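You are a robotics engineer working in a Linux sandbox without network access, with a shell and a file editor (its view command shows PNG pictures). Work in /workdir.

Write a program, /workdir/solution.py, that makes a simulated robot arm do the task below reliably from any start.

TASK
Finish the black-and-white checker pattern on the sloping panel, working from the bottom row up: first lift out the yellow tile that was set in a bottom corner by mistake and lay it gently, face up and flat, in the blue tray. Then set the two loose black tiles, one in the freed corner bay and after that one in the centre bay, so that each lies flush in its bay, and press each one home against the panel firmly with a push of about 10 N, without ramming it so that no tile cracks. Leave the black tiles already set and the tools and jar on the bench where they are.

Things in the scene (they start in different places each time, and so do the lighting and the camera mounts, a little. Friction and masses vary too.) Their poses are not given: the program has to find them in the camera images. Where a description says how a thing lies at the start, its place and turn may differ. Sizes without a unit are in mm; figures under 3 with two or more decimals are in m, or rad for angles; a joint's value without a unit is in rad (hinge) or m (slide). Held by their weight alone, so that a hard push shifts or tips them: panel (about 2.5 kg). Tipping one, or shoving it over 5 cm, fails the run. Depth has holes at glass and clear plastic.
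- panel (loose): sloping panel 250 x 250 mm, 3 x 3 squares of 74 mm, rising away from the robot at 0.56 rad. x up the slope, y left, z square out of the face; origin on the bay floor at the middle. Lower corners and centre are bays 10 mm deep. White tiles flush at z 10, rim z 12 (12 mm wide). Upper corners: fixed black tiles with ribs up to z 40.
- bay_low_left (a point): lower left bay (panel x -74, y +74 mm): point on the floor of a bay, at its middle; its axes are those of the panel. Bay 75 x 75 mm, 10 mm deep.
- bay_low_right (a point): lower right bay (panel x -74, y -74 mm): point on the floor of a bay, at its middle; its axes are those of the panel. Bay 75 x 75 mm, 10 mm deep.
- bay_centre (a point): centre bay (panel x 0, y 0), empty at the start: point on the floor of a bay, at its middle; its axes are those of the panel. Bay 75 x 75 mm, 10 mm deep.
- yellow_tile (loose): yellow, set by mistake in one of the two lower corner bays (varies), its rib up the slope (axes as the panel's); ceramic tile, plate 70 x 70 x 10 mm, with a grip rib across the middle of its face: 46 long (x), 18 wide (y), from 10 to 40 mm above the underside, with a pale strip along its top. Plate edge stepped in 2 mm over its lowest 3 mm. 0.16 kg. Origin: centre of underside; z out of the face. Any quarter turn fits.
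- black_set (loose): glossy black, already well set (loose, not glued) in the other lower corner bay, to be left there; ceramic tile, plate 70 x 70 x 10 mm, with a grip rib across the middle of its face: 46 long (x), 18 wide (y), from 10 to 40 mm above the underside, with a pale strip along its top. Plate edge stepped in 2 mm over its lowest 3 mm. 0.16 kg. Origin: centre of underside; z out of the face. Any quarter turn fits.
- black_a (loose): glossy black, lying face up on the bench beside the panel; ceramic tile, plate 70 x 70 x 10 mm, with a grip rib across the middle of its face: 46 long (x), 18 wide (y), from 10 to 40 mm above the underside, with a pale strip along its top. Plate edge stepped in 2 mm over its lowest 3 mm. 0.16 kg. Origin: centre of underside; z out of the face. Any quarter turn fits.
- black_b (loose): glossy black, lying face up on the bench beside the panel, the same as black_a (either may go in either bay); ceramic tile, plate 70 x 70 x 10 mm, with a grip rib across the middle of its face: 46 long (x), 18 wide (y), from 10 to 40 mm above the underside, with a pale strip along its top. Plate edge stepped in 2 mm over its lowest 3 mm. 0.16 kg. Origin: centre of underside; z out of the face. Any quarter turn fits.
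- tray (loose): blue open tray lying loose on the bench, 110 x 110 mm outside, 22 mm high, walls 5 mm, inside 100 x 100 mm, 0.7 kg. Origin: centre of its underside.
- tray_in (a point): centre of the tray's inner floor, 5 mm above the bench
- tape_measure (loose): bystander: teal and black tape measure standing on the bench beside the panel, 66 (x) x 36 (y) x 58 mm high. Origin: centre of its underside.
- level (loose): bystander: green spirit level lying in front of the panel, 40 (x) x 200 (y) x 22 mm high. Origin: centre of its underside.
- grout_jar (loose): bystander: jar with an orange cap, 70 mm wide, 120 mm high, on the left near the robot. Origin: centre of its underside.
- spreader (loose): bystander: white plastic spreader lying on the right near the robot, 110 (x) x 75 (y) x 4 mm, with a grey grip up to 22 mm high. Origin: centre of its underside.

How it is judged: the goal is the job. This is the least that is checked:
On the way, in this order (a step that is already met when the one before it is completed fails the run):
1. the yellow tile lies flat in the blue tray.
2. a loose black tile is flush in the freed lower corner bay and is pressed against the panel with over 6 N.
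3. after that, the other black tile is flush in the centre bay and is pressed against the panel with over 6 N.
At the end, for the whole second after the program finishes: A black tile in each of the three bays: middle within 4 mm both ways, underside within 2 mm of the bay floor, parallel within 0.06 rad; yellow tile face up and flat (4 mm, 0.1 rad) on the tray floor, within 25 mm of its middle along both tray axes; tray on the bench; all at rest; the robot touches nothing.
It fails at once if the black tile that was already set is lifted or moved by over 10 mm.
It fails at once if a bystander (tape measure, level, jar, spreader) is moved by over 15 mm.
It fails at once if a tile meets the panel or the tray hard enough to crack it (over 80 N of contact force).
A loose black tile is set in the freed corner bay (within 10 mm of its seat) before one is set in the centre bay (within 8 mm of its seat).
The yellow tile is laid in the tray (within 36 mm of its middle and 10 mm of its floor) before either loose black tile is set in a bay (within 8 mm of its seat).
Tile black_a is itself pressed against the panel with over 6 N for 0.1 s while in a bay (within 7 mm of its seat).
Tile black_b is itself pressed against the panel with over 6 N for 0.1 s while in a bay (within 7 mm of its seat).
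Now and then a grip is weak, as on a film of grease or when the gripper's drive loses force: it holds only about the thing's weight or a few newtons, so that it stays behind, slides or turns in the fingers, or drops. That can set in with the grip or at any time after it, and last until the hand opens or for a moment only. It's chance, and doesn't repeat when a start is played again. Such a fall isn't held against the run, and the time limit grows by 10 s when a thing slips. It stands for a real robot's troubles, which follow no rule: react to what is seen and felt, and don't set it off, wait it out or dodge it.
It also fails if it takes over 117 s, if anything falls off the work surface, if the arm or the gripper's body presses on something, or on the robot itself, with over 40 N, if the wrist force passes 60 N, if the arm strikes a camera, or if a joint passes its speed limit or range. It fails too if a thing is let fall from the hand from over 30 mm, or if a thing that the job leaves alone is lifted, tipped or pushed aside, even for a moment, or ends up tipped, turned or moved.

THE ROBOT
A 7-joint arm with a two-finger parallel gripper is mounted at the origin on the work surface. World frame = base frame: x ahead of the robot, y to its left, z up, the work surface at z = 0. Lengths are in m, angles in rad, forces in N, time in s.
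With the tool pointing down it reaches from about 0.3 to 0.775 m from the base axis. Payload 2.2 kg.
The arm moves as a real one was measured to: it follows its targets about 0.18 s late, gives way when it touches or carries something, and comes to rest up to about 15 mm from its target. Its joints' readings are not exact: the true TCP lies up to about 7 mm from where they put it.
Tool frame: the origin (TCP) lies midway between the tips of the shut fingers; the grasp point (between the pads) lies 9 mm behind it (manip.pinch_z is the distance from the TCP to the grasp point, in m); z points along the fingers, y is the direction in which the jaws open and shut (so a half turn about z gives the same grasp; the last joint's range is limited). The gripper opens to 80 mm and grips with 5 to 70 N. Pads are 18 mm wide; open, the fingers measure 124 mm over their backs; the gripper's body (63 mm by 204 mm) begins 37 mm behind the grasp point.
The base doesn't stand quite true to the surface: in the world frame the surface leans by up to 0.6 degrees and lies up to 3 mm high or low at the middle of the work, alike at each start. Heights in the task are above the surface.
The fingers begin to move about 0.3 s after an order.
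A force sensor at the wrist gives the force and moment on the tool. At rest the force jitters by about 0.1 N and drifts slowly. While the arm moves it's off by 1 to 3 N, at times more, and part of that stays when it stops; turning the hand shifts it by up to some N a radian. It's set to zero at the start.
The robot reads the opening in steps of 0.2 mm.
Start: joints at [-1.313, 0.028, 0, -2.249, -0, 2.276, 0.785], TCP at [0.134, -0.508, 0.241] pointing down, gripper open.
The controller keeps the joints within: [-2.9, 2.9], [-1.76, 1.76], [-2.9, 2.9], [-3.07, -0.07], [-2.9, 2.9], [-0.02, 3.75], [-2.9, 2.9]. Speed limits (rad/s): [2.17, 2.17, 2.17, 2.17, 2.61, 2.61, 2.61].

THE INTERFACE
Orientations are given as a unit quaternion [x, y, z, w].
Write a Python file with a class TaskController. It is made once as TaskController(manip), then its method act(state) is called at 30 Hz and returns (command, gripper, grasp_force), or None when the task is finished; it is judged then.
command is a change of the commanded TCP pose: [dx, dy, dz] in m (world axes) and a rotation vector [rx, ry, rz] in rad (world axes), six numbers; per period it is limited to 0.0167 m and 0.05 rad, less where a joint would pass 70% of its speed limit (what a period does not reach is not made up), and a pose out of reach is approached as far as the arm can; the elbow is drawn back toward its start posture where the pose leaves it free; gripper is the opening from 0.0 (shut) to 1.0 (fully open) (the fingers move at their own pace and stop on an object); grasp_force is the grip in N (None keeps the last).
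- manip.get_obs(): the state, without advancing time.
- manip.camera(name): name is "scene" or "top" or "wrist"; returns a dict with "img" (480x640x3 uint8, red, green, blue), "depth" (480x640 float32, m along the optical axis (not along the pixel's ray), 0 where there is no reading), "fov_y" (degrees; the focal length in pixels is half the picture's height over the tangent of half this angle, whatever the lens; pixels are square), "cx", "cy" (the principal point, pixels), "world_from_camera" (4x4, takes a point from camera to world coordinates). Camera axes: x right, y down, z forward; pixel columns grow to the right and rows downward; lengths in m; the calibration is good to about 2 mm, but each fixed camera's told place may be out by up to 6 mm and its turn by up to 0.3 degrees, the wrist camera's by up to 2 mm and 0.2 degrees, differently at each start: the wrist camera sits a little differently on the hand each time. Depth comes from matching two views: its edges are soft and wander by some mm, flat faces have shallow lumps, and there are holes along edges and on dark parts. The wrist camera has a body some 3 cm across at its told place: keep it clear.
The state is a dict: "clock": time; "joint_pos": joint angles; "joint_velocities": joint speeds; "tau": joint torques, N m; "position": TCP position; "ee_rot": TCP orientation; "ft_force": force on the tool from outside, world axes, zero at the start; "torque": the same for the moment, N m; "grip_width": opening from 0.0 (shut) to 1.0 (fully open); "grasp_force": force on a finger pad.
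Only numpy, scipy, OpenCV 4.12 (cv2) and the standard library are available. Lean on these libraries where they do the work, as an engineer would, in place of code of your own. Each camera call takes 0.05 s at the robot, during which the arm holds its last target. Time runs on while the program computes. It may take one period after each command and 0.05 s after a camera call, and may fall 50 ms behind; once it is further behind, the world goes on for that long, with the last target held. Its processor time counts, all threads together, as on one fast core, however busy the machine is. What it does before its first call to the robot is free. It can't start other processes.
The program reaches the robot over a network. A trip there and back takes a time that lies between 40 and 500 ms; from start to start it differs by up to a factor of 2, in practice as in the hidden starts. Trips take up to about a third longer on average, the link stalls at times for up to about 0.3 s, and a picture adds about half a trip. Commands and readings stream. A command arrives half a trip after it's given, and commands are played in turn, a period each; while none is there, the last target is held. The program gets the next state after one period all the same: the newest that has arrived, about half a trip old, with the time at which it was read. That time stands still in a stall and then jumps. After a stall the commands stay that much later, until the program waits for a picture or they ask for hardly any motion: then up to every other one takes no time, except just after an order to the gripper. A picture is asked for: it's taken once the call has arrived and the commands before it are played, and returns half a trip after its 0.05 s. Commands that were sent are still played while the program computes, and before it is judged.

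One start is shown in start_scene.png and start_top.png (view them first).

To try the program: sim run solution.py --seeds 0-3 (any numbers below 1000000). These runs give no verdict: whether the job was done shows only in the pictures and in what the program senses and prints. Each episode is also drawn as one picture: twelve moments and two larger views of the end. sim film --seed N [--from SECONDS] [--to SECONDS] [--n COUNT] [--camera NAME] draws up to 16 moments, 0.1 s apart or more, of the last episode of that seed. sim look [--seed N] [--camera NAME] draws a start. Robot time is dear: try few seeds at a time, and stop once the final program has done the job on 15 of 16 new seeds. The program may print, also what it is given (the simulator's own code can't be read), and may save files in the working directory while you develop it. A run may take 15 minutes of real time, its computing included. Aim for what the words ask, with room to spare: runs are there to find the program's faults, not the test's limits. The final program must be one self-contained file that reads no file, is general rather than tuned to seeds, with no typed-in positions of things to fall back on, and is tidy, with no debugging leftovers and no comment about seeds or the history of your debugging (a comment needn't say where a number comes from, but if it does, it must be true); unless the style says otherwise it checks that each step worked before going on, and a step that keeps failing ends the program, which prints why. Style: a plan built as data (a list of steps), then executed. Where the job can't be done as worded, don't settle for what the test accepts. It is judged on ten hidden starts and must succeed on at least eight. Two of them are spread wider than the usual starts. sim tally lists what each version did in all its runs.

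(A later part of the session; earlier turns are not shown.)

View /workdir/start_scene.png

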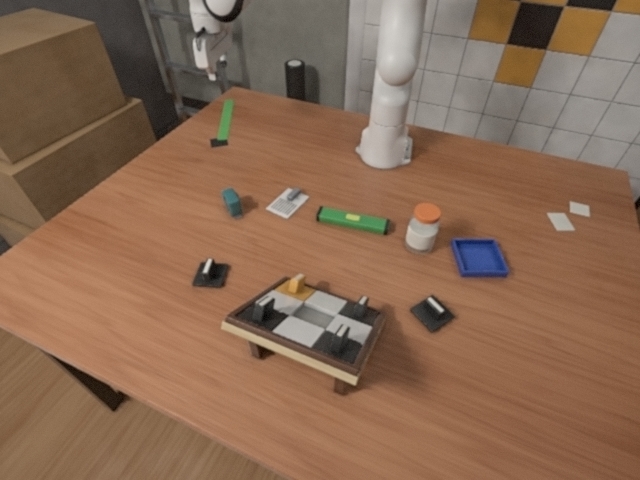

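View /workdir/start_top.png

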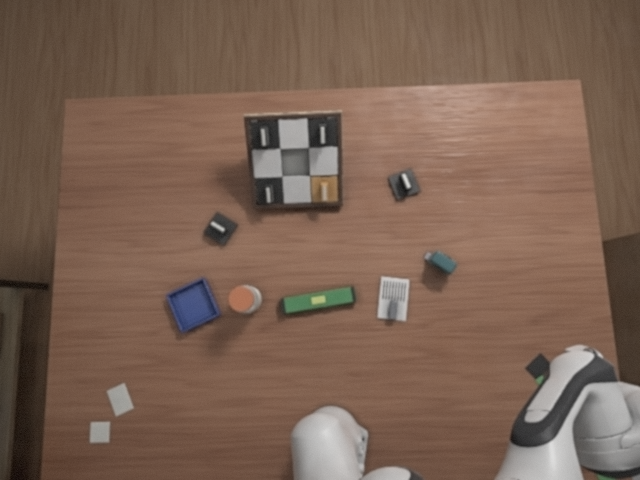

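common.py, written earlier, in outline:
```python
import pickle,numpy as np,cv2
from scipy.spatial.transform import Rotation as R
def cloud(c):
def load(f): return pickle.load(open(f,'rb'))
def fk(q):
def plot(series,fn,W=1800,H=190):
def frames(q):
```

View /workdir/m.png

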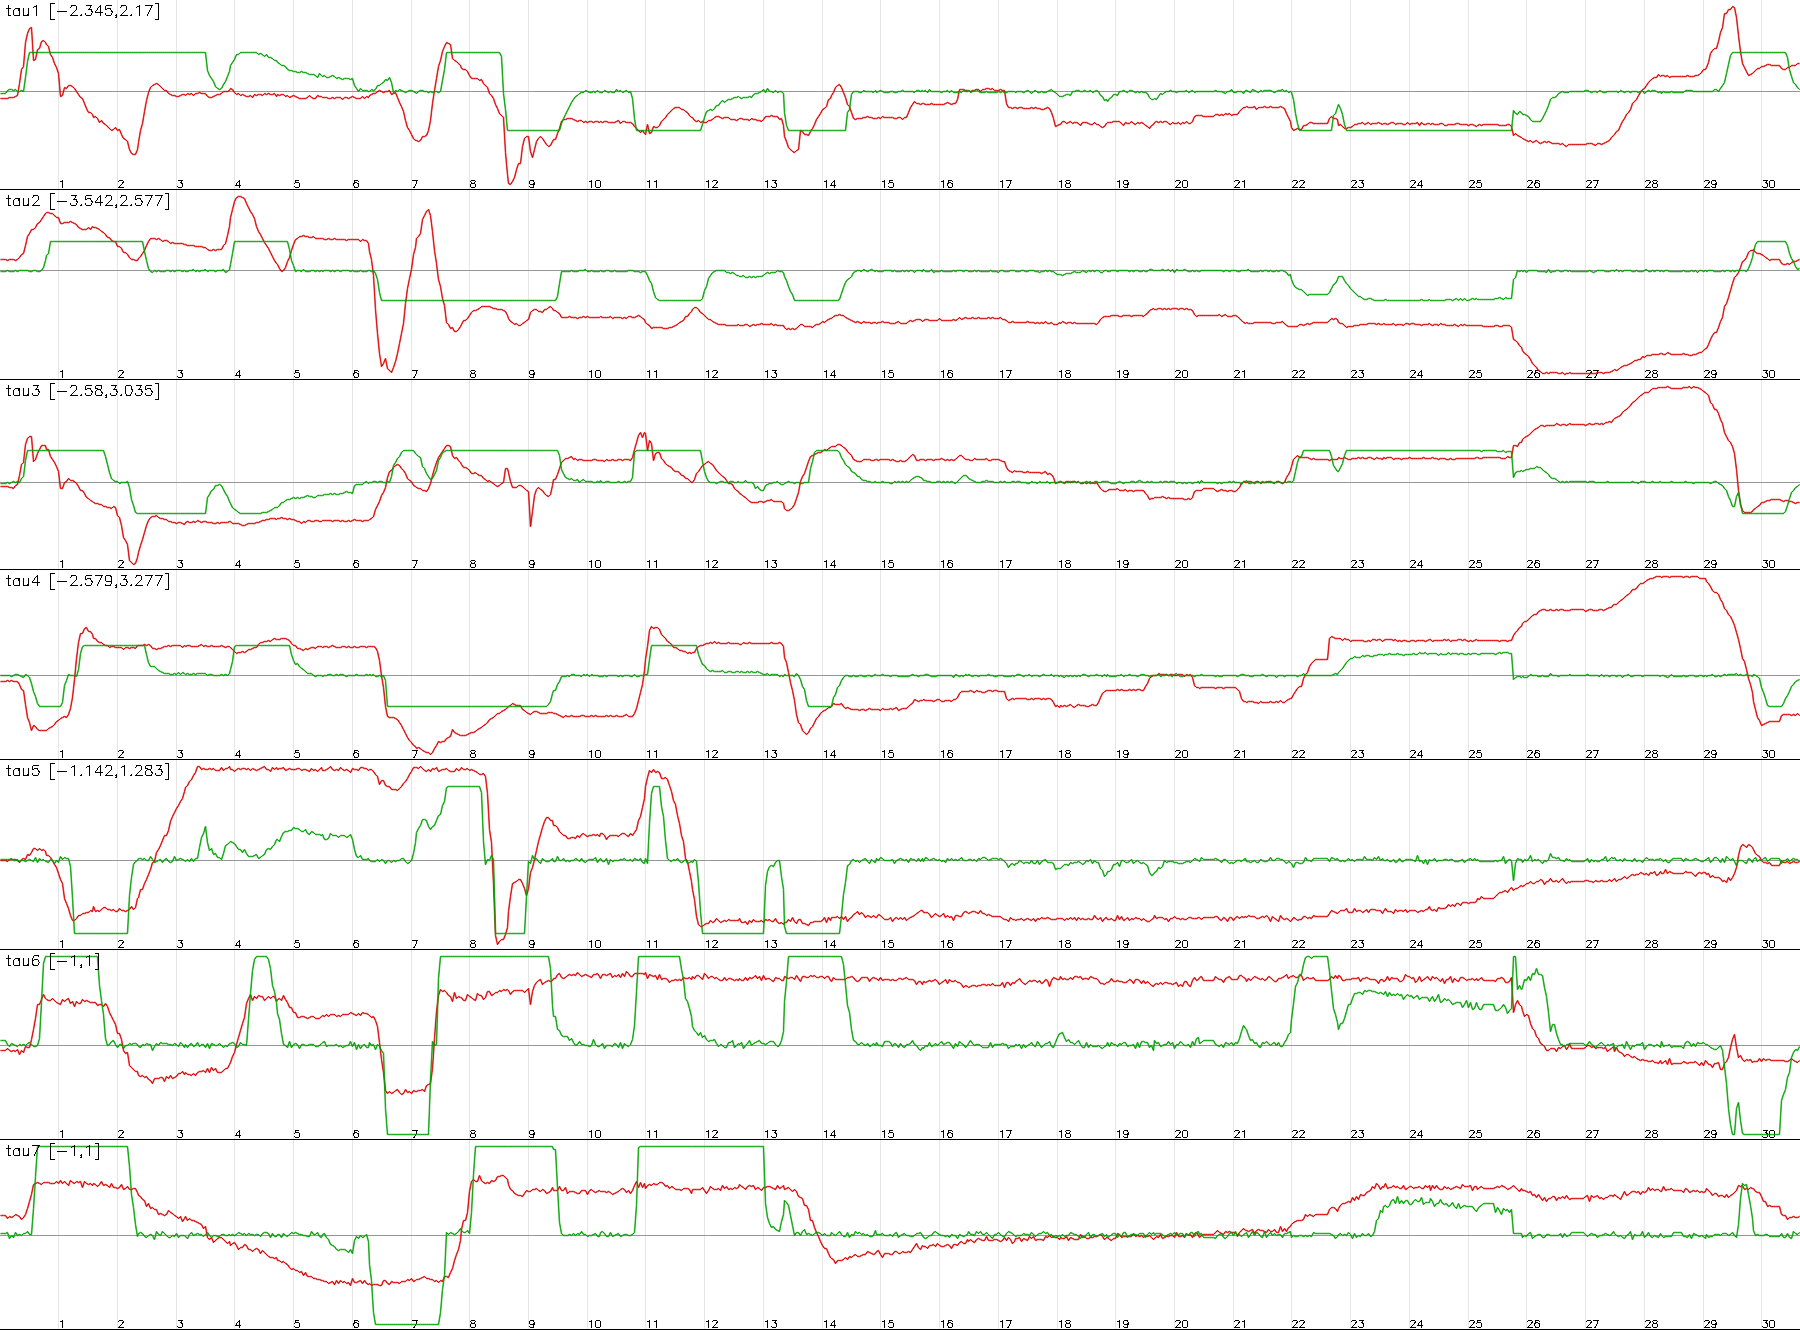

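```bash
cd /workdir; cat > v.py <<'E'
from common import *
log,pics=load('data/p1.pkl')
Q=np.array([l[0]['joint_pos'] for l in log]);t=np.arange(len(Q))/30
V=np.array([l[0]['joint_velocities'] for l in log]);CL=np.array([l[0]['clock'] for l in log])
TAU=np.array([l[0]['tau']-grav(l[0]['joint_pos']) for l in log])
RM=[R.from_quat(l[2]).as_matrix() for l in log]
w=np.array([0,1,1,1,1,1,0.])
def simq(g):
    q=Q0.copy();QC=[]
    for (st,p,r,tag),rm in zip(log,RM):
        for k in range(2):
            T,J=fk(q);e=np.r_[p-T[:3,3],cv2.Rodrigues(rm@T[:3,:3].T)[0].ravel()]
            Jp=np.linalg.pinv(J)
            q=q+Jp@e+(np.eye(7)-Jp@J)@(w*(Q0-q))*(g*(k==0))
        QC.append(q)
    return np.array(QC)
QC=simq(.017)
JS=[fk(q) for q in Q]
for lag in (7,8,9,10,11):
    A=[];b=[]
    for i in range(20,len(Q)):
        if abs(CL[i]-CL[i-1]-1/30)>.02 or np.abs(V[i]).max()>.25: continue
        T,J=JS[i];k=i-lag
        dx=np.r_[log[k][1]-T[:3,3],cv2.Rodrigues(RM[k]@T[:3,:3].T)[0].ravel()]
        n=np.linalg.svd(J)[2][-1]; dq=np.linalg.pinv(J)@dx; v=J@V[i]
        A.append((np.c_[J[:3].T@dx[:3],J[3:].T@dx[3:],np.diag(dq),-J[:3].T@v[:3],-J[3:].T@v[3:],-np.diag(V[i]),np.eye(7)],n));b.append(TAU[i])
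    Kq=np.array([40,30,50,25,35,25,10.])
    for it in range(6):
        AA=[];bb=[]
        for (a,n),y in zip(A,b):
            u=Kq*n;u/=np.linalg.norm(u);Pn=np.eye(7)-np.outer(u,u);AA.append(Pn@a);bb.append(Pn@y)
        AA=np.vstack(AA);bb=np.hstack(bb);x=np.linalg.lstsq(AA,bb,rcond=None)[0];Kq=np.abs(x[2:9])
    print(lag,np.std(AA@x-bb).round(3),x[:2].round(1),x[2:9].round(1),x[9:11].round(1),x[11:18].round(1),x[18:].round(2))
E
python v.py
```

```text
7 0.246 [253.5   4.6] [23.9 38.3 30.1 30.3 37.1 27.9 12. ] [35.5  1.7] [ 7.1 10.4  8.3 10.3  4.6  5.7  1.9] [-0.49  0.28 -0.03 -0.17 -0.5  -0.22  0.12]
8 0.207 [285.1   6.2] [25.  38.5 30.5 30.4 35.5 29.3 11.7] [30.7  1.6] [6.9 9.5 7.3 9.8 1.2 4.9 1.3] [-0.5   0.32 -0.03 -0.23 -0.45 -0.26  0.13]
9 0.19 [307.3   7.7] [25.4 38.2 30.5 30.5 33.8 29.9 11.3] [22.9  1.5] [ 6.4  8.3  6.1  9.2 -1.7  3.9  0.8] [-0.51  0.33 -0.03 -0.28 -0.4  -0.29  0.14]
10 0.196 [314.9   9.1] [25.2 37.6 31.1 31.1 32.2 29.9 10.9] [12.6  1.3] [ 5.5  6.9  5.2  8.5 -4.   2.6  0.3] [-0.52  0.33 -0.01 -0.33 -0.35 -0.3   0.15]
11 0.215 [308.2  10.3] [24.3 36.7 32.7 32.4 31.  29.2 10.4] [1.1 1.1] [ 4.4  5.4  4.6  7.7 -5.7  1.3 -0.2] [-0.53  0.32  0.   -0.37 -0.3  -0.29  0.15]
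```

```bash
cd /workdir; mkdir -p src; cat > src/a_head.py <<'E'
"""Finish the checker pattern: yellow tile to the tray, black tiles into two bays.

The fixed cameras give a rough layout and a height map for keeping clear of things.
Every grasp and every placing is then measured with the wrist camera, by fitting the
known shapes to edges and depth. A held tile and its bay are measured in one picture,
so that the errors of the camera mount and of the joint readings cancel.

Poses are 4x4 matrices; lengths are in m. The steps of PLAN are generators that yield
one command a period.
"""
from collections import deque, namedtuple
from itertools import product

import cv2
import numpy as np
from scipy.optimize import least_squares
from scipy.spatial import ConvexHull
from scipy.spatial.transform import Rotation

DT = 1 / 30

PANEL_SLOPE = 0.56
PANEL_HALF = 0.125
SQUARE = 0.074
BAY_HALF = 0.0375
PLATE_HALF = 0.035
PLATE_TOP = 0.010
RIB_HALF = (0.023, 0.009)
RIB_TOP = 0.040
STRIP_HALF = (0.021, 0.005)
TRAY_HALF = 0.055
TRAY_TOP = 0.022
TRAY_FLOOR = 0.005


class StepFailed(Exception):
    """A step did not do what it should; the text says why."""


# ---------------------------------------------------------------- poses

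def pose(rotvec=(0, 0, 0), at=(0, 0, 0)):
    T = np.eye(4)
    T[:3, :3] = cv2.Rodrigues(np.array(rotvec, float))[0]
    T[:3, 3] = at
    return T


def shift(x=0.0, y=0.0, z=0.0):
    return pose(at=(x, y, z))


def turn(x=0.0, y=0.0, z=0.0):
    return pose((x, y, z))


def inv(T):
    return np.linalg.inv(T)


def apply(T, points):
    return points @ np.swapaxes(T[..., :3, :3], -1, -2) + T[..., None, :3, 3]


def difference(goal, T):
    """The motion from T to goal, as [translation, rotation vector] in world axes."""
    return np.r_[goal[:3, 3] - T[:3, 3], Rotation.from_matrix(goal[:3, :3] @ T[:3, :3].T).as_rotvec()]


def distance(A, B):
    return np.linalg.norm(A[:3, 3] - B[:3, 3])


def tilt(T):
    return np.arccos(np.clip(T[2, 2], -1, 1))


def grid(*axes):
    return np.stack(np.meshgrid(*axes, indexing="ij"), -1).reshape(-1, len(axes))


def span(half, step):
    return np.linspace(-half, half, 2 * max(1, round(half / step)) + 1)


def poses(positions, rotvecs):
    """Every rotation at every position, as an array of poses."""
    T = np.tile(np.eye(4), (len(rotvecs), len(positions), 1, 1))
    T[..., :3, :3] = Rotation.from_rotvec(rotvecs).as_matrix()[:, None]
    T[..., :3, 3] = positions
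    return T.reshape(-1, 4, 4)


def fit_plane(points, tolerance):
    """Coefficients (a, b, c) of z = a x + b y + c, little swayed by points off the plane."""
    A = np.c_[points[:, :2], np.ones(len(points))]
    weight = np.ones(len(points))
    for _ in range(8):
        plane = np.linalg.lstsq(A * weight[:, None], points[:, 2] * weight, rcond=None)[0]
        weight = 1 / (1 + ((A @ plane - points[:, 2]) / tolerance) ** 2)
    return plane


def plane_z(plane, points):
    return points[..., :2] @ plane[:2] + plane[2]


E
cat > src/b_vision.py <<'E'
# ---------------------------------------------------------------- shapes

PALE = np.array([0.0, 0.0, 1.0])     # colour weights of an edge that is paler inside
BLUE = np.array([-0.7, 0.0, 0.7])    # ... that is bluer inside
ANY = np.zeros(3)                    # ... that may be of any colour

Box = namedtuple("Box", "pose low high")
Fit = namedtuple("Fit", "pose support")


class Shape:
    """What a camera sees of a thing: edge points, points of its upper faces, solid boxes."""

    def __init__(self, outlines, faces, boxes=()):
        self.edge, self.inward, self.colour, self.wall = (np.concatenate(p) for p in zip(*outlines))
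        self.face = np.concatenate(faces)
        self.boxes = boxes

    def solids(self, T):
        return [Box(T, np.array(low), np.array(high)) for low, high in self.boxes]


def outline(half, z, colour, step, centre=(0, 0), wall=0.0):
    """Points round a rectangle. Where its side wall shows, the outline lies lower by `wall`."""
    points, inward = [], []
    for axis, side in product((0, 1), (-1, 1)):
        for along in span(half[1 - axis] - 0.003, step):
            p = np.array([along, along, z])
            p[axis] = side * half[axis]
            points.append(p + (*centre, 0))
            inward.append(-side * np.eye(3)[axis])
    n = len(points)
    return np.array(points), np.array(inward), np.tile(colour, (n, 1)), np.full(n, wall)


def patch(half, z, step, centre=(0, 0)):
    return grid(span(half[0], step) + centre[0], span(half[1], step) + centre[1], [z])


def tile_shape(*rim):
    strip = outline(STRIP_HALF, RIB_TOP, PALE, 0.002)
    plate = [patch((0.028, 0.005), PLATE_TOP, 0.005, (0, y)) for y in (-0.024, 0.024)]
    boxes = [((-PLATE_HALF, -PLATE_HALF, 0), (PLATE_HALF, PLATE_HALF, PLATE_TOP)),
             ((-RIB_HALF[0], -RIB_HALF[1], 0), (*RIB_HALF, RIB_TOP))]
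    return Shape([strip, *rim], [*plate, patch((0.016, 0.001), RIB_TOP, 0.002)], boxes)


TILE = tile_shape(outline((PLATE_HALF,) * 2, PLATE_TOP, ANY, 0.004, wall=0.007))
SUNK_TILE = tile_shape()             # in a bay the plate's outline is lost among the bay's edges
WHITE_SQUARES = [(SQUARE, 0), (-SQUARE, 0), (0, SQUARE), (0, -SQUARE)]
PANEL = Shape([outline((SQUARE - BAY_HALF,) * 2, PLATE_TOP, PALE, 0.005, c) for c in WHITE_SQUARES],
              [patch((0.026, 0.026), PLATE_TOP, 0.009, c) for c in WHITE_SQUARES])
TRAY = Shape([outline((TRAY_HALF,) * 2, TRAY_TOP, BLUE, 0.004, wall=TRAY_TOP)],
             [patch((0.036, 0.036), TRAY_FLOOR, 0.009)])


# ---------------------------------------------------------------- vision

class View:
    """One picture, and the fitting of shapes to it."""

    def __init__(self, shot):
        self.rgb = shot["img"].astype(np.float32)
        self.depth = cv2.medianBlur(shot["depth"], 5)
        self.pose = np.array(shot["world_from_camera"])
        self.eye = self.pose[:3, 3]
        self.focal = self.depth.shape[0] / 2 / np.tan(np.radians(shot["fov_y"]) / 2)
        self.centre = np.array([shot["cx"], shot["cy"]])

    def project(self, points):
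        """Pixels and depths of world points."""
        p = (points - self.eye) @ self.pose[:3, :3]
        return p[..., :2] / p[..., 2:] * self.focal + self.centre, p[..., 2]

    def unproject(self, pixels, depth):
        rays = np.concatenate([(pixels - self.centre) / self.focal, np.ones_like(depth)[..., None]], -1)
        return (rays * depth[..., None]) @ self.pose[:3, :3].T + self.eye

    def cloud(self):
        """World points of all pixels, and which of them are sound (no hole, no depth jump)."""
        rows, columns = np.indices(self.depth.shape)
        kernel = np.ones((3, 3), np.uint8)
        jump = cv2.morphologyEx(self.depth, cv2.MORPH_GRADIENT, kernel)
        return self.unproject(np.stack([columns, rows], -1), self.depth), (self.depth > 0) & (jump < 0.03)

    @staticmethod
    def sample(image, pixels, how=cv2.INTER_LINEAR):
        return cv2.remap(image, pixels.astype(np.float32), None, how, borderMode=cv2.BORDER_REPLICATE)

    def colours(self, points):
        return self.sample(self.rgb, self.project(points)[0][None])[0]

    def visible(self, points, solids=()):
        """Which points lie in the picture with nothing in front of them."""
        pixels, depth = self.project(points)
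        seen = np.all((pixels > 4) & (pixels < np.array(self.depth.shape[::-1]) - 5), axis=1) & (depth > 0)
        measured = self.sample(self.depth, pixels[None], cv2.INTER_NEAREST)[0]
        seen &= (measured == 0) | (measured > depth - 0.045)
        for box in solids:
            local = apply(inv(box.pose), np.vstack([self.eye, points]))
            rays = local[1:] - local[0] + 1e-12
            a, b = (box.low - local[0]) / rays, (box.high - local[0]) / rays
            enter, leave = np.minimum(a, b).max(1), np.maximum(a, b).min(1)
            seen &= ~((enter < leave) & (enter < 1 - 0.003 / depth))
        return seen

    def edges(self, shape, T, solids):
        """The shape's visible edge points (its own frame), inward directions and colour weights."""
        points = shape.edge.copy()
        wall_shows = np.sum((apply(inv(T), self.eye[None]) - points) * shape.inward, 1) < 0
        points[:, 2] -= shape.wall * wall_shows
        seen = self.visible(apply(T, points), [*solids, *shape.solids(T)])
        return points[seen], shape.inward[seen], shape.colour[seen]

    def normals(self, T, points, inward):
        """Unit vectors in the picture, square to the edges and pointing inward."""
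        here = self.project(apply(T, points))[0]
        along = self.project(apply(T, points + 0.001 * np.cross(inward, (0, 0, 1))))[0] - here
        across = self.project(apply(T, points + 0.001 * inward))[0] - here
        normal = np.stack([-along[..., 1], along[..., 0]], -1)
        normal *= np.sign(np.sum(normal * across, -1, keepdims=True))
        return normal / np.linalg.norm(normal, axis=-1, keepdims=True)

    @staticmethod
    def contrast(change, colour):
        """Strength of an edge across which the colour changes by `change`, going inward."""
        return np.where(colour.any(-1), np.sum(change * colour, -1), np.linalg.norm(change, axis=-1) / 1.7)

    def search(self, shape, T, offsets, reach, solids=()):
        """The pose T @ offset whose edges match best, each to within about `reach`."""
        points, inward, colour = (a[::2] for a in self.edges(shape, T, solids))
        if len(points) < 8:
            return T
        blur = 0.5 * reach * self.focal / self.project(T[:3, 3])[1]
        image = cv2.GaussianBlur(self.rgb, (0, 0), max(blur, 0.5))
        trials = T @ offsets
        inside, outside = (self.sample(image, self.project(apply(trials, points + r * inward))[0])
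                           for r in (reach, -reach))
        return trials[np.argmax(np.tanh(self.contrast(inside - outside, colour) / 50).sum(1))]

    def find_edges(self, T, points, inward, colour, radius):
        """Each edge point's match within `radius` pixels: (pixels, normals, whether found)."""
        pixels = self.project(apply(T, points))[0]
        normal = self.normals(T, points, inward)
        steps = np.arange(-2 * round(radius) - 3, 2 * round(radius) + 4) / 2
        profile = self.sample(self.rgb, pixels[:, None] + steps[:, None] * normal[:, None])
        strength = self.contrast(profile[:, 4:] - profile[:, :-4], colour[:, None])
        before, middle, after = strength[:, :-2], strength[:, 1:-1], strength[:, 2:]
        steps = steps[3:-3]
        merit = middle * ((middle >= before) & (middle > after)) * np.exp(-0.5 * (steps / radius) ** 2)
        best = np.arange(len(points)), merit.argmax(1)
        bend = np.minimum(before[best] - 2 * middle[best] + after[best], -1e-6)
        offset = steps[best[1]] + np.clip(0.25 * (before[best] - after[best]) / bend, -0.25, 0.25)
        return pixels + offset[:, None] * normal, normal, merit[best] > 6

    def surface(self, shape, T, solids):
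        """Measured points on the shape's visible faces, and the heights they should have."""
        points = apply(T, shape.face)
        pixels = self.project(points)[0]
        depth = self.sample(self.depth, pixels[None], cv2.INTER_NEAREST)[0]
        seen = self.visible(points, [*solids, *shape.solids(T)]) & (depth > 0)
        return self.unproject(pixels[seen], depth[seen].astype(float)), shape.face[seen, 2]

    def level(self, shape, T, solids=()):
        """T moved along the line of sight until the shape's faces have the measured depth."""
        measured, height = self.surface(shape, T, solids)
        if len(height) < 6:
            return T
        sight = self.eye - T[:3, 3]
        return shift(*sight * np.median(apply(inv(T), measured)[:, 2] - height) / (sight @ T[:3, 2])) @ T

    def refine(self, shape, T, slack, solids=(), reach=0.003):
        """Fit the pose to edges and depth. `slack` is how far each of its six values is trusted."""
        start, x = T, np.zeros(6)
        pixel = self.project(T[:3, 3])[1] / self.focal
        for share in (1.0, 0.6, 0.3, 0.2):
            points, inward, colour = self.edges(shape, T, solids)
            if len(points) < 15:
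                return Fit(T, 0.0)
            radius = max(share * reach / pixel, 2.0)
            match, normal, found = self.find_edges(T, points, inward, colour, radius)
            measured, height = self.surface(shape, T, solids)
            edge_noise, depth_noise = max(0.7, 0.25 * radius), max(0.001, 1.5 * pixel, share * reach)

            def misfit(x):
                T = start @ pose(x[3:], x[:3])
                edge = np.sum((self.project(apply(T, points))[0] - match) * normal, 1)[found]
                depth = (measured - T[:3, 3]) @ T[:3, 2] - height
                return np.r_[x / slack, edge / edge_noise, depth / depth_noise]

            result = least_squares(misfit, x, loss="cauchy", x_scale=[0.001] * 3 + [0.02] * 3, max_nfev=8)
            x = result.x
            T = start @ pose(x[3:], x[:3])
        agree = np.abs(result.fun[6:6 + found.sum()]) < 2
        return Fit(T, agree.sum() / len(points))

    def locate(self, shape, T, within, yaw, solids=(), lean=0.05):
        """Fit a shape that lies within `within` and `yaw` of T, on nearly the same plane."""
        step = max(0.0025, within / 8)
        offsets = poses(grid(span(within, step), span(within, step), [0]), grid([0], [0], span(yaw, 0.07)))
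        T = self.search(shape, self.level(shape, T, solids), offsets, step, solids)
        slack = np.array([0.01, 0.01, 0.01, lean, lean, 0.1])
        return self.refine(shape, self.level(shape, T, solids), slack, solids)


E
cat > v.py <<'E'
from common import load,np,cv2
exec(open('src/a_head.py').read()+open('src/b_vision.py').read())
import time
def draw(v,items):
    im=v.rgb[...,::-1].astype(np.uint8).copy()
    for sh,T,sol in items:
        p,_,_=v.edges(sh,T,sol)
        for u in v.project(apply(T,p))[0]: cv2.circle(im,(int(u[0]*16),int(u[1]*16)),16,(0,0,255),-1,cv2.LINE_AA,4)
    return im
def resid(v,sh,T):
    p,n,c=v.edges(sh,T,[]);m,nn,f=v.find_edges(T,p,n,c,5);px,d=v.project(apply(T,p));r=np.sum((m-px)*nn,1)*d/v.focal*1e3
    key=[(tuple(a[:2].astype(int).tolist()),round(float(abs(a)@b)*1e3,1),round(b[2]*1e3)) for a,b in zip(n,p)]
    print('   ',[(k,round(float(np.median(r[[x==k for x in key]&f])),2)) for k in sorted(set(key)) if ([x==k for x in key]&f).sum()>2])
    me,h=v.surface(sh,T,[]);e=(apply(inv(T),me)[:,2]-h)*1e3
    print('    depth',[(z,np.median(e[h==z]).round(2),e[h==z].std().round(2),(h==z).sum()) for z in set(h)])
log,pics=load('data/p1.pkl');im=[]
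P0=pose(at=(.5214,.0612,.0948))@turn(z=-.196)@turn(y=-.56)@shift(z=-.012)
for i,(s,st) in enumerate(pics):
    v=View(s);t=time.time()
    if i<2:
        f=v.locate(TILE,pose((0,0,-.7),(.595,-.36,0)),.025,.2);items=[(TILE,f.pose,[])];resid(v,TILE,f.pose)
    else:
        f=v.locate(PANEL,P0,.02,.07);resid(v,PANEL,f.pose)
        g=v.locate(SUNK_TILE,f.pose@shift(-.074,.074),.005,.07);items=[(PANEL,f.pose,[]),(SUNK_TILE,g.pose,[])]
        print('  yellow',difference(inv(f.pose)@g.pose,shift(-.074,.074)),g.support);resid(v,SUNK_TILE,g.pose)
    print(i,difference(f.pose,np.eye(4)),tilt(f.pose),f.support,time.time()-t)
    im.append(draw(v,items))
im.append(im[0]*0)
cv2.imwrite('m.png',np.vstack([np.hstack(im[k:k+3]) for k in (0,3)]))
E
python v.py | sed 's/np.float64//g;s/np.int64//g'
```

View /workdir/m.png

```text
    [(((0, -1), 35.0, 10), 0.04), (((0, 1), -35.0, 10), 0.03), (((0, 1), -5.0, 40), -0.1), (((1, 0), -35.0, 10), -0.02)]
    depth [((0.04), (-17.78), (0.15), (39)), ((0.01), (0.73), (20.59), (57))]
0 [ 0.594  -0.3677 -0.0113  0.077  -0.0294 -0.6965] 0.08079058303233165 0.4084507042253521 0.16921663284301758
    [(((0, 1), -35.0, 10), 0.01), (((0, 1), -5.0, 40), -0.17), (((1, 0), -35.0, 10), -0.05)]
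    depth [((0.04), (-19.57), (0.19), (51)), ((0.01), (5.49), (19.99), (78))]
1 [ 0.5894 -0.3683 -0.0099  0.0059 -0.0156 -0.6888] 0.016350591658748977 0.2767857142857143 0.11449551582336426
    [(((-1, 0), -37.5, 10), -0.12), (((-1, 0), 36.5, 10), 0.29), (((0, -1), -37.5, 10), -0.0), (((0, -1), 36.5, 10), -0.13), (((0, -1), 110.5, 10), 0.02), (((0, 1), -36.5, 10), 0.02), (((0, 1), 37.5, 10), -0.14), (((1, 0), -110.5, 10), -0.09), (((1, 0), -36.5, 10), 0.06), (((1, 0), 37.5, 10), 0.1)]
    depth [((0.01), (0.05), (0.23), (153))]
  yellow [-0.0038 -0.0007  0.      0.0013 -0.0011 -0.0002] 0.525
    [(((-1, 0), 21.0, 40), -0.02), (((0, -1), 5.0, 40), 0.02), (((0, 1), -5.0, 40), 1.87)]
    depth [((0.04), (0.25), (0.27), (51)), ((0.01), (-0.18), (1.9), (78))]
2 [ 0.514   0.0673  0.0814 -0.0373 -0.5733 -0.1809] 0.5736805437752439 0.9786096256684492 0.09874701499938965
    [(((-1, 0), -37.5, 10), 0.11), (((0, -1), 36.5, 10), 0.1), (((0, -1), 110.5, 10), -0.01), (((0, 1), 37.5, 10), 0.04), (((1, 0), -110.5, 10), -0.0), (((1, 0), -36.5, 10), 0.05)]
    depth [((0.01), (-0.04), (0.21), (80))]
  yellow [-0.0038  0.0009 -0.0001  0.      0.0009 -0.0025] 0.5681818181818182
    [(((-1, 0), 21.0, 40), -0.01), (((0, 1), -5.0, 40), -0.0), (((1, 0), -21.0, 40), 1.32)]
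    depth [((0.04), (0.2), (0.15), (51)), ((0.01), (-0.15), (0.16), (78))]
3 [ 0.5134  0.0679  0.08   -0.0348 -0.5683 -0.1789] 0.5685953246188766 1.0 0.08921384811401367
    [(((-1, 0), -37.5, 10), -0.01), (((0, -1), -37.5, 10), 0.01), (((0, -1), 36.5, 10), 0.06), (((0, -1), 110.5, 10), 0.13), (((0, 1), -36.5, 10), 0.18), (((0, 1), 37.5, 10), -0.06), (((1, 0), -110.5, 10), -0.1), (((1, 0), -36.5, 10), 0.01)]
    depth [((0.01), (0.15), (0.85), (103))]
  yellow [-0.004  -0.0007  0.0001  0.001  -0.0006 -0.0005] 0.5517241379310345
    [(((-1, 0), 21.0, 40), 0.0), (((0, -1), 5.0, 40), 0.0)]
    depth [((0.04), (0.28), (0.14), (36)), ((0.01), (-0.14), (2.77), (62))]
4 [ 0.512   0.0679  0.0799 -0.0319 -0.5661 -0.1799] 0.5662380598336021 0.9306930693069307 0.09408140182495117
```

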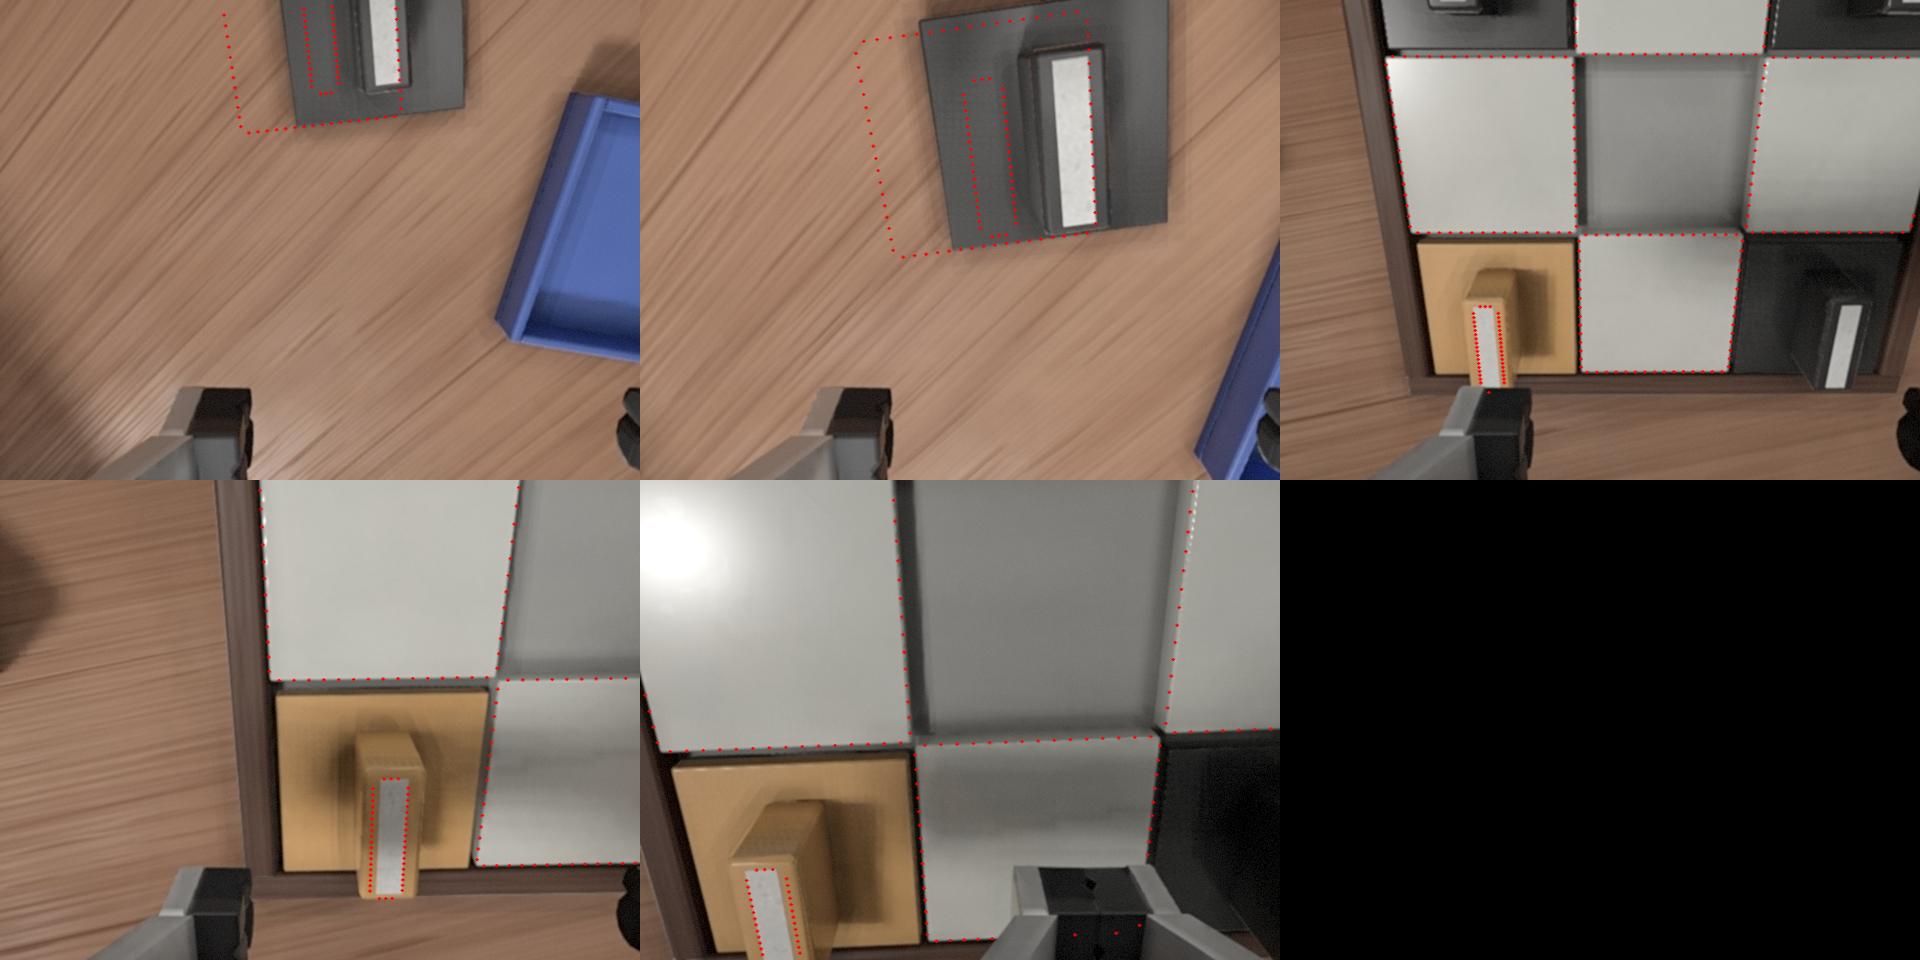

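```bash
cd /workdir; sed -i 's/STRIP_HALF = (0.021, 0.005)/STRIP_HALF = (0.020, 0.004)/' src/a_head.py
python - <<'E'
s=open('/workdir/src/b_vision.py').read()
a=s.index('    def locate(')
s=s[:a]+'''    def locate(self, shape, T, within, yaw, solids=(), lean=0.05):
        """Fit a shape that lies within `within` and `yaw` of T, on nearly the same plane."""
        while True:
            step = max(0.002, within / 7)
            offsets = poses(grid(span(within, step), span(within, step), [0]), grid([0], [0], span(yaw, 0.1)))
            T = self.level(shape, self.search(shape, T, offsets, step, solids), solids)
            if within <= 0.008:
                return self.refine(shape, T, np.array([0.01, 0.01, 0.01, lean, lean, 0.1]), solids)
            within, yaw = 0.008, min(yaw, 0.1)


'''
open('/workdir/src/b_vision.py','w').write(s)
E
cat > src/c_layout.py <<'E'
# ---------------------------------------------------------------- layout of the bench

WORK_LOW, WORK_HIGH = np.array([0.15, -0.72]), np.array([0.95, 0.72])
TALLEST = 0.21                       # anything higher is the robot itself

Tile = namedtuple("Tile", "colour pose")


def on_panel(panel, points, margin=0.0):
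    """Which points lie over the panel's face, seen from above."""
    face = panel @ shift(z=PLATE_TOP)
    local = (points[..., :2] - face[:2, 3]) @ np.linalg.inv(face[:2, :2]).T
    return np.all(np.abs(local) < PANEL_HALF + margin, axis=-1)


def blobs(mask):
    """Pixel indices of the mask's connected parts, largest first."""
    count, labels, stats, _ = cv2.connectedComponentsWithStats(mask.astype(np.uint8))
    for label in 1 + np.argsort(-stats[1:count, cv2.CC_STAT_AREA]):
        x, y, w, h, _ = stats[label]
        rows, columns = np.nonzero(labels[y:y + h, x:x + w] == label)
        yield rows + y, columns + x


class Scan:
    """A wide view, searched for things standing on the bench."""

    def __init__(self, view, bench=None):
        self.view = view
        self.points, sound = view.cloud()
        xy = self.points[..., :2]
        sound &= np.all((xy > WORK_LOW) & (xy < WORK_HIGH), axis=-1) & (np.linalg.norm(xy, axis=-1) > 0.2)
        if bench is None:
            bench = fit_plane(self.points[sound & (np.abs(self.points[..., 2]) < 0.025)][::20], 0.003)
        self.bench = bench
        self.height = self.points[..., 2] - plane_z(bench, self.points)
        self.sound = sound & (self.height > -0.02) & (self.height < TALLEST)

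    def panel(self):
        """The panel is the largest thing that stands well above the bench."""
        for blob in blobs(self.sound & (self.height > 0.035)):
            points = self.points[blob]
            plane = fit_plane(points, 0.004)
            if len(points) < 500 or abs(np.arctan(np.hypot(*plane[:2])) - PANEL_SLOPE) > 0.15:
                break
            T = turn(z=np.arctan2(plane[1], plane[0])) @ turn(y=-PANEL_SLOPE)
            local = apply(inv(T), points[np.abs(points[:, 2] - plane_z(plane, points)) < 0.008])
            middle = np.percentile(local, (3, 97), axis=0).mean(0)
            T = T @ shift(middle[0], middle[1], np.median(local[:, 2]) - PLATE_TOP)
            fit = self.view.locate(PANEL, T, 0.025, 0.1, lean=0.01)
            if fit.support > 0.4:
                return fit.pose
        raise StepFailed("the panel is not in sight")

    def tray(self):
        """The fit of the tray to the largest blue patch, or None."""
        hue, saturation, _ = cv2.split(cv2.cvtColor(self.view.rgb.astype(np.uint8), cv2.COLOR_RGB2HSV))
        blue = (np.abs(hue.astype(int) - 115) < 13) & (saturation > 80)
        for blob in blobs(blue & self.sound & (self.height < 0.035)):
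            if len(blob[0]) < 150:
                break
            centre, _, angle = cv2.minAreaRect(self.points[blob][:, :2].astype(np.float32))
            T = pose((0, 0, np.radians(angle)), (*centre, plane_z(self.bench, np.array(centre))))
            return self.view.locate(TRAY, T, 0.03, 0.3, lean=0.01)
        return None

    def colour_of(self, T):
        """"black" or "yellow" if there is such a tile with its pale strip at T, else None."""
        points = apply(T, TILE.face)
        seen = self.view.visible(points, TILE.solids(T))
        plate, strip = seen & (TILE.face[:, 2] == PLATE_TOP), seen & (TILE.face[:, 2] == RIB_TOP)
        if plate.sum() < 20 or strip.sum() < 20:
            return None
        colours = self.view.colours(points)
        (red, green, blue), pale = np.median(colours[plate], 0), np.median(colours[strip], 0)
        if pale[2] < blue + 12 or np.ptp(pale) > 0.35 * pale.max():
            return None
        if np.ptp([red, green, blue]) < 0.15 * red + 6 and pale[2] > 1.3 * blue:
            return "black"
        if red > 1.35 * blue and green > blue + 0.42 * (red - blue):
            return "yellow"
        return None

    def tiles(self, panel, settled):
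        """Face-up tiles on the bench or the panel as (support, Tile), save those at the `settled` poses."""
        over = on_panel(panel, self.points, 0.012)
        local = apply(inv(panel), self.points)
        over &= local[..., 2] > -0.03
        ribs = np.where(over, local[..., 2] > 0.022, (self.height > 0.022) & (self.height < 0.075))
        found = []
        for blob in blobs(ribs & self.sound):
            points = self.points[blob]
            middle = np.median(points, 0)
            area = len(points) * (self.view.project(middle)[1] / self.view.focal) ** 2
            if area < 1.5e-4:
                break
            if area > 5e-3 or any(np.linalg.norm(middle - (T @ shift(z=0.03))[:3, 3]) < 0.03 for T in settled):
                continue
            T = panel.copy() if over[blob].mean() > 0.5 else np.eye(4)
            floor = plane_z(self.bench, middle) if T[2, 2] == 1 else panel[:3, 3] @ T[:3, 2]
            floor = max(floor, np.percentile(points @ T[:3, 2], 90) - RIB_TOP)
            T[:3, 3] = middle - T[:3, 2] * (middle @ T[:3, 2] - floor)
            fit = self.view.locate(TILE, T, 0.018, np.pi / 2, lean=0.1)
            colour = self.colour_of(fit.pose)
            if colour and fit.support > 0.45:
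                found.append((fit.support, Tile(colour, fit.pose)))
        return found


class HeightMap:
    """The height of whatever stands on the bench, in square cells."""

    CELL = 0.005

    def __init__(self, heights, origin):
        self.heights, self.origin = heights, origin

    @classmethod
    def from_scans(cls, scans, bench):
        """Later scans only fill the cells that earlier ones did not see."""
        size = np.ceil((WORK_HIGH - WORK_LOW) / cls.CELL).astype(int) + 1
        chart = cls(np.full(size, -1.0, np.float32), WORK_LOW)
        for scan in scans:
            layer = np.full(size, -1.0, np.float32)
            points = scan.points[scan.sound]
            np.maximum.at(layer, chart.cells(points), scan.height[scan.sound] + plane_z(bench, points))
            chart.heights = np.where(chart.heights > -1, chart.heights, layer)
        around = cv2.dilate(chart.heights, np.ones((3, 3), np.uint8))
        chart.heights = np.where(chart.heights > -1, chart.heights, np.maximum(around, 0))
        return chart

    def cells(self, points):
        index = np.rint((points[..., :2] - self.origin) / self.CELL).astype(int)
        return tuple(np.clip(index[..., k], 0, self.heights.shape[k] - 1) for k in (0, 1))

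    def at(self, points):
        return self.heights[self.cells(points)]

    def without(self, T, half):
        """A copy in which the square of this half width round T is cut down to T's own plane."""
        heights = self.heights.copy()
        points = apply(T, patch((half, half), 0.0, self.CELL / 2))
        np.minimum.at(heights, self.cells(points), points[:, 2])
        return HeightMap(heights, self.origin)

    def grown(self, margin):
        """A copy in which everything is wider and higher by `margin`."""
        size = 2 * round(margin / self.CELL) + 1
        disc = cv2.getStructuringElement(cv2.MORPH_ELLIPSE, (size, size))
        return HeightMap(cv2.dilate(self.heights, disc) + margin, self.origin)

    def clearance(self, points, most=0.03):
        """The least distance from the points to anything, up to `most`; below 0 if they are inside."""
        points = points[self.grown(most).at(points) > points[:, 2]]
        if not len(points):
            return most
        around = grid(span(most, self.CELL), span(most, self.CELL))
        above = points[:, 2:] - self.at(points[:, None, :2] + around)
        gaps = np.hypot(np.maximum(above, 0), np.linalg.norm(around, axis=1))
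        return min(most, gaps.min(), (points[:, 2] - self.at(points)).min())


E
cat > v.py <<'E'
from common import load,np,cv2
exec(''.join(open(f'src/{n}.py').read() for n in ('a_head','b_vision','c_layout')))
import time
def draw(v,items):
    im=cv2.resize(v.rgb[...,::-1].astype(np.uint8),None,fx=2,fy=2)
    for sh,T in items:
        p,_,_=v.edges(sh,T,[])
        for u in v.project(apply(T,p))[0]*2+.5: cv2.circle(im,(int(round(u[0])),int(round(u[1]))),0,(0,255,0),-1)
    return im
ims=[]
for i in range(12):
    d=load(f'data/start{i}.pkl');t=time.time();P=None
    for c in ('top','scene'):
        s=Scan(View(d[c]))
        if P is None: P=s.panel();print(i,'panel',difference(P,np.eye(4)),tilt(P).round(3))
        tr=s.tray();tl=s.tiles(P,[P@shift(x,y) for x in (-.074,.074) for y in (-.074,.074)])
        print('  ',c,'tray',tr and (tr.pose[:3,3].round(3),round(tr.support,2)),[(round(float(a),2),b.colour,b.pose[:3,3].round(3),round(float(np.arctan2(b.pose[1,0],b.pose[0,0])%np.pi),2),round(float(tilt(b.pose)),2)) for a,b in tl],round(time.time()-t,2))
        if c=='top': ims.append(draw(s.view,[(PANEL,P),(TRAY,tr.pose)]+[(TILE,b.pose) for a,b in tl])[160:720,300:1000])
cv2.imwrite('m.png',np.vstack([np.hstack(ims[k:k+3]) for k in (0,3,6,9)]))
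E
python v.py | sed 's/np.float64//g;s/array//g'
```

```text
0 panel [ 0.5126  0.0628  0.0779 -0.0476 -0.5517 -0.1931] 0.553
   top tray (([ 0.422, -0.409, -0.006]), (1.0)) [(0.52, 'yellow', ([0.569, 0.317, 0.018]), 0.62, 0.2), (0.85, 'black', ([0.375, 0.423, 0.   ]), 0.82, 0.03), (1.0, 'black', ([ 0.578, -0.383, -0.007]), 2.46, 0.02)] 1.7
   scene tray (([ 0.424, -0.405,  0.003]), (1.0)) [(0.92, 'black', ([0.375, 0.42 , 0.009]), 0.82, 0.03), (0.53, 'yellow', ([0.276, 0.04 , 0.011]), 0.33, 0.66)] 2.92
1 panel [ 0.5204  0.1144  0.0748  0.0699 -0.5613  0.1722] 0.565
   top tray (([ 0.679,  0.222, -0.002]), (1.0)) [(1.0, 'black', ([ 0.548, -0.38 , -0.011]), 1.69, 0.0), (0.95, 'black', ([ 0.534,  0.412, -0.001]), 2.76, 0.06)] 1.08
   scene tray (([ 0.683,  0.215, -0.001]), (0.99)) [(0.64, 'yellow', ([ 0.496, -0.275,  0.004]), 0.63, 0.12), (1.0, 'black', ([ 0.557, -0.385, -0.008]), 1.71, 0.04)] 2.37
2 panel [ 0.6994  0.0663  0.0848 -0.0399 -0.5478 -0.1642] 0.549
   top tray (([0.419, 0.247, 0.008]), (1.0)) [(0.99, 'black', ([ 0.572, -0.422,  0.001]), 1.78, 0.02), (0.98, 'black', ([ 0.555, -0.304,  0.002]), 1.69, 0.02)] 0.82
   scene tray (([0.412, 0.248, 0.003]), (1.0)) [(1.0, 'black', ([ 0.567, -0.419, -0.005]), 1.77, 0.02), (0.99, 'black', ([ 0.55 , -0.299, -0.004]), 1.71, 0.04)] 1.76
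3 panel [ 0.5714 -0.027   0.084   0.0219 -0.5618  0.0306] 0.562
   top tray (([0.496, 0.264, 0.006]), (1.0)) [(0.56, 'black', ([ 0.628, -0.312,  0.019]), 2.93, 0.22), (0.84, 'black', ([0.651, 0.216, 0.006]), 1.22, 0.03), (0.99, 'black', ([ 0.388, -0.324,  0.003]), 2.7, 0.01)] 1.08
   scene tray (([ 0.494,  0.269, -0.   ]), (0.96)) [(0.68, 'black', ([ 0.641, -0.327,  0.012]), 3.02, 0.37), (0.91, 'black', ([ 0.651,  0.22 , -0.   ]), 1.31, 0.01), (1.0, 'black', ([ 0.389, -0.321, -0.006]), 2.72, 0.03)] 2.07
4 panel [ 0.7074 -0.0278  0.0749 -0.0423 -0.5641 -0.1704] 0.565
   top tray (([ 0.523, -0.366, -0.007]), (1.0)) [(0.99, 'black', ([ 0.482,  0.288, -0.001]), 0.48, 0.05), (1.0, 'black', ([ 0.606, -0.25 , -0.006]), 0.22, 0.04), (0.5, 'black', ([ 0.337, -0.003, -0.011]), 1.62, 0.18)] 1.69
   scene tray (([ 0.523, -0.367,  0.003]), (0.99)) [(0.56, 'yellow', ([0.601, 0.317, 0.023]), 0.04, 0.18), (0.68, 'yellow', ([0.312, 0.191, 0.035]), 1.66, 0.12), (0.94, 'black', ([0.479, 0.287, 0.007]), 0.5, 0.02), (1.0, 'black', ([ 0.607, -0.25 ,  0.003]), 0.23, 0.02), (0.48, 'yellow', ([ 0.348, -0.014, -0.009]), 2.47, 0.26), (0.51, 'yellow', ([ 0.347, -0.075, -0.009]), 1.93, 0.41)] 2.93
5 panel [ 0.4993  0.1248  0.0772 -0.004  -0.5688 -0.0912] 0.569
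   top tray (([0.599, 0.401, 0.001]), (1.0)) [(0.99, 'black', ([ 0.479, -0.328, -0.006]), 1.63, 0.01), (0.83, 'black', ([ 0.38 ,  0.376, -0.001]), 1.72, 0.01)] 0.7
   scene tray (([0.594, 0.399, 0.002]), (0.96)) [(0.67, 'black', ([ 0.617, -0.332,  0.015]), 2.3, 0.37), (0.9, 'black', ([0.378, 0.372, 0.002]), 1.77, 0.02), (1.0, 'black', ([ 0.482, -0.332, -0.002]), 1.64, 0.01)] 1.95
6 panel [ 0.6731 -0.0265  0.0825 -0.0082 -0.5721 -0.0494] 0.572
   top tray (([0.535, 0.226, 0.004]), (1.0)) [(0.94, 'black', ([ 0.349, -0.371,  0.   ]), 3.04, 0.01), (0.97, 'black', ([0.387, 0.292, 0.005]), 0.38, 0.03)] 0.86
   scene tray None [(0.53, 'black', ([ 0.647, -0.272,  0.019]), 0.96, 0.08), (0.77, 'yellow', ([0.332, 0.177, 0.026]), 1.67, 0.19), (0.55, 'yellow', ([ 0.415,  0.022, -0.011]), 1.47, 0.25), (0.87, 'black', ([0.386, 0.291, 0.005]), 0.49, 0.06), (0.5, 'yellow', ([ 0.438, -0.047,  0.026]), 0.37, 0.77), (0.96, 'black', ([ 0.354, -0.372, -0.002]), 3.08, 0.03), (0.59, 'yellow', ([ 0.419,  0.063, -0.018]), 1.48, 0.71)] 1.98
7 panel [ 0.6109  0.1144  0.0818 -0.0272 -0.5603 -0.1051] 0.561
   top tray (([0.545, 0.356, 0.003]), (1.0)) [(0.88, 'black', ([0.398, 0.227, 0.001]), 2.06, 0.05), (0.87, 'black', ([ 0.681, -0.209, -0.001]), 2.77, 0.02)] 1.38
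   scene tray (([0.541, 0.359, 0.002]), (1.0)) [(1.0, 'black', ([ 0.679, -0.207, -0.003]), 2.73, 0.02), (1.0, 'black', ([0.394, 0.231, 0.001]), 2.04, 0.02)] 2.95
8 panel [ 0.5891 -0.0245  0.084   0.0264 -0.5665  0.108 ] 0.567
   top tray (([ 0.391, -0.415,  0.003]), (1.0)) [(1.0, 'black', ([0.379, 0.338, 0.006]), 0.81, 0.02), (0.97, 'black', ([ 0.608, -0.301,  0.004]), 1.68, 0.04)] 1.26
   scene tray (([ 0.401, -0.414, -0.   ]), (0.99)) [(0.54, 'yellow', ([0.336, 0.192, 0.03 ]), 1.68, 0.07), (1.0, 'black', ([0.389, 0.339, 0.002]), 0.81, 0.02), (0.87, 'black', ([ 0.618, -0.298, -0.   ]), 1.7, 0.04), (0.61, 'yellow', ([ 0.431,  0.025, -0.014]), 0.38, 0.25)] 2.64
9 panel [ 0.6453 -0.0678  0.0753  0.0332 -0.5618  0.1047] 0.563
   top tray (([ 0.341, -0.353, -0.006]), (1.0)) [(0.9, 'black', ([ 0.559,  0.353, -0.002]), 0.34, 0.04), (0.97, 'black', ([ 0.511, -0.363, -0.008]), 2.16, 0.03)] 1.22
   scene tray (([ 0.335, -0.353, -0.004]), (1.0)) [(0.62, 'black', ([0.428, 0.341, 0.02 ]), 2.03, 0.1), (0.82, 'black', ([0.551, 0.35 , 0.005]), 0.34, 0.03), (0.99, 'black', ([ 0.504, -0.363, -0.004]), 2.15, 0.01)] 2.5
10 panel [ 0.5486 -0.0601  0.0743 -0.0329 -0.5567 -0.1403] 0.557
   top tray (([ 0.534, -0.402, -0.01 ]), (1.0)) [(0.92, 'black', ([0.443, 0.433, 0.003]), 0.61, 0.02), (0.96, 'black', ([ 0.674, -0.217, -0.006]), 2.83, 0.02)] 1.19
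   scene tray (([ 0.536, -0.398, -0.003]), (0.88)) [(0.7, 'black', ([0.446, 0.435, 0.004]), 0.75, 0.05), (0.45, 'yellow', ([ 0.391,  0.043, -0.017]), 0.75, 0.2)] 2.58
11 panel [ 0.6788 -0.079   0.0749 -0.0535 -0.5627 -0.186 ] 0.564
   top tray (([ 0.555,  0.396, -0.001]), (1.0)) [(0.98, 'black', ([0.337, 0.316, 0.001]), 2.66, 0.03), (1.0, 'black', ([ 0.515, -0.324, -0.007]), 1.58, 0.03)] 1.26
   scene tray (([0.556, 0.389, 0.002]), (0.97)) [(0.62, 'black', ([ 0.417, -0.333,  0.014]), 0.58, 0.05), (1.0, 'black', ([ 0.522, -0.328, -0.003]), 1.59, 0.03), (1.0, 'black', ([0.342, 0.31 , 0.001]), 2.66, 0.02), (0.46, 'yellow', ([ 0.421, -0.115, -0.021]), 1.9, 0.58)] 2.75
```

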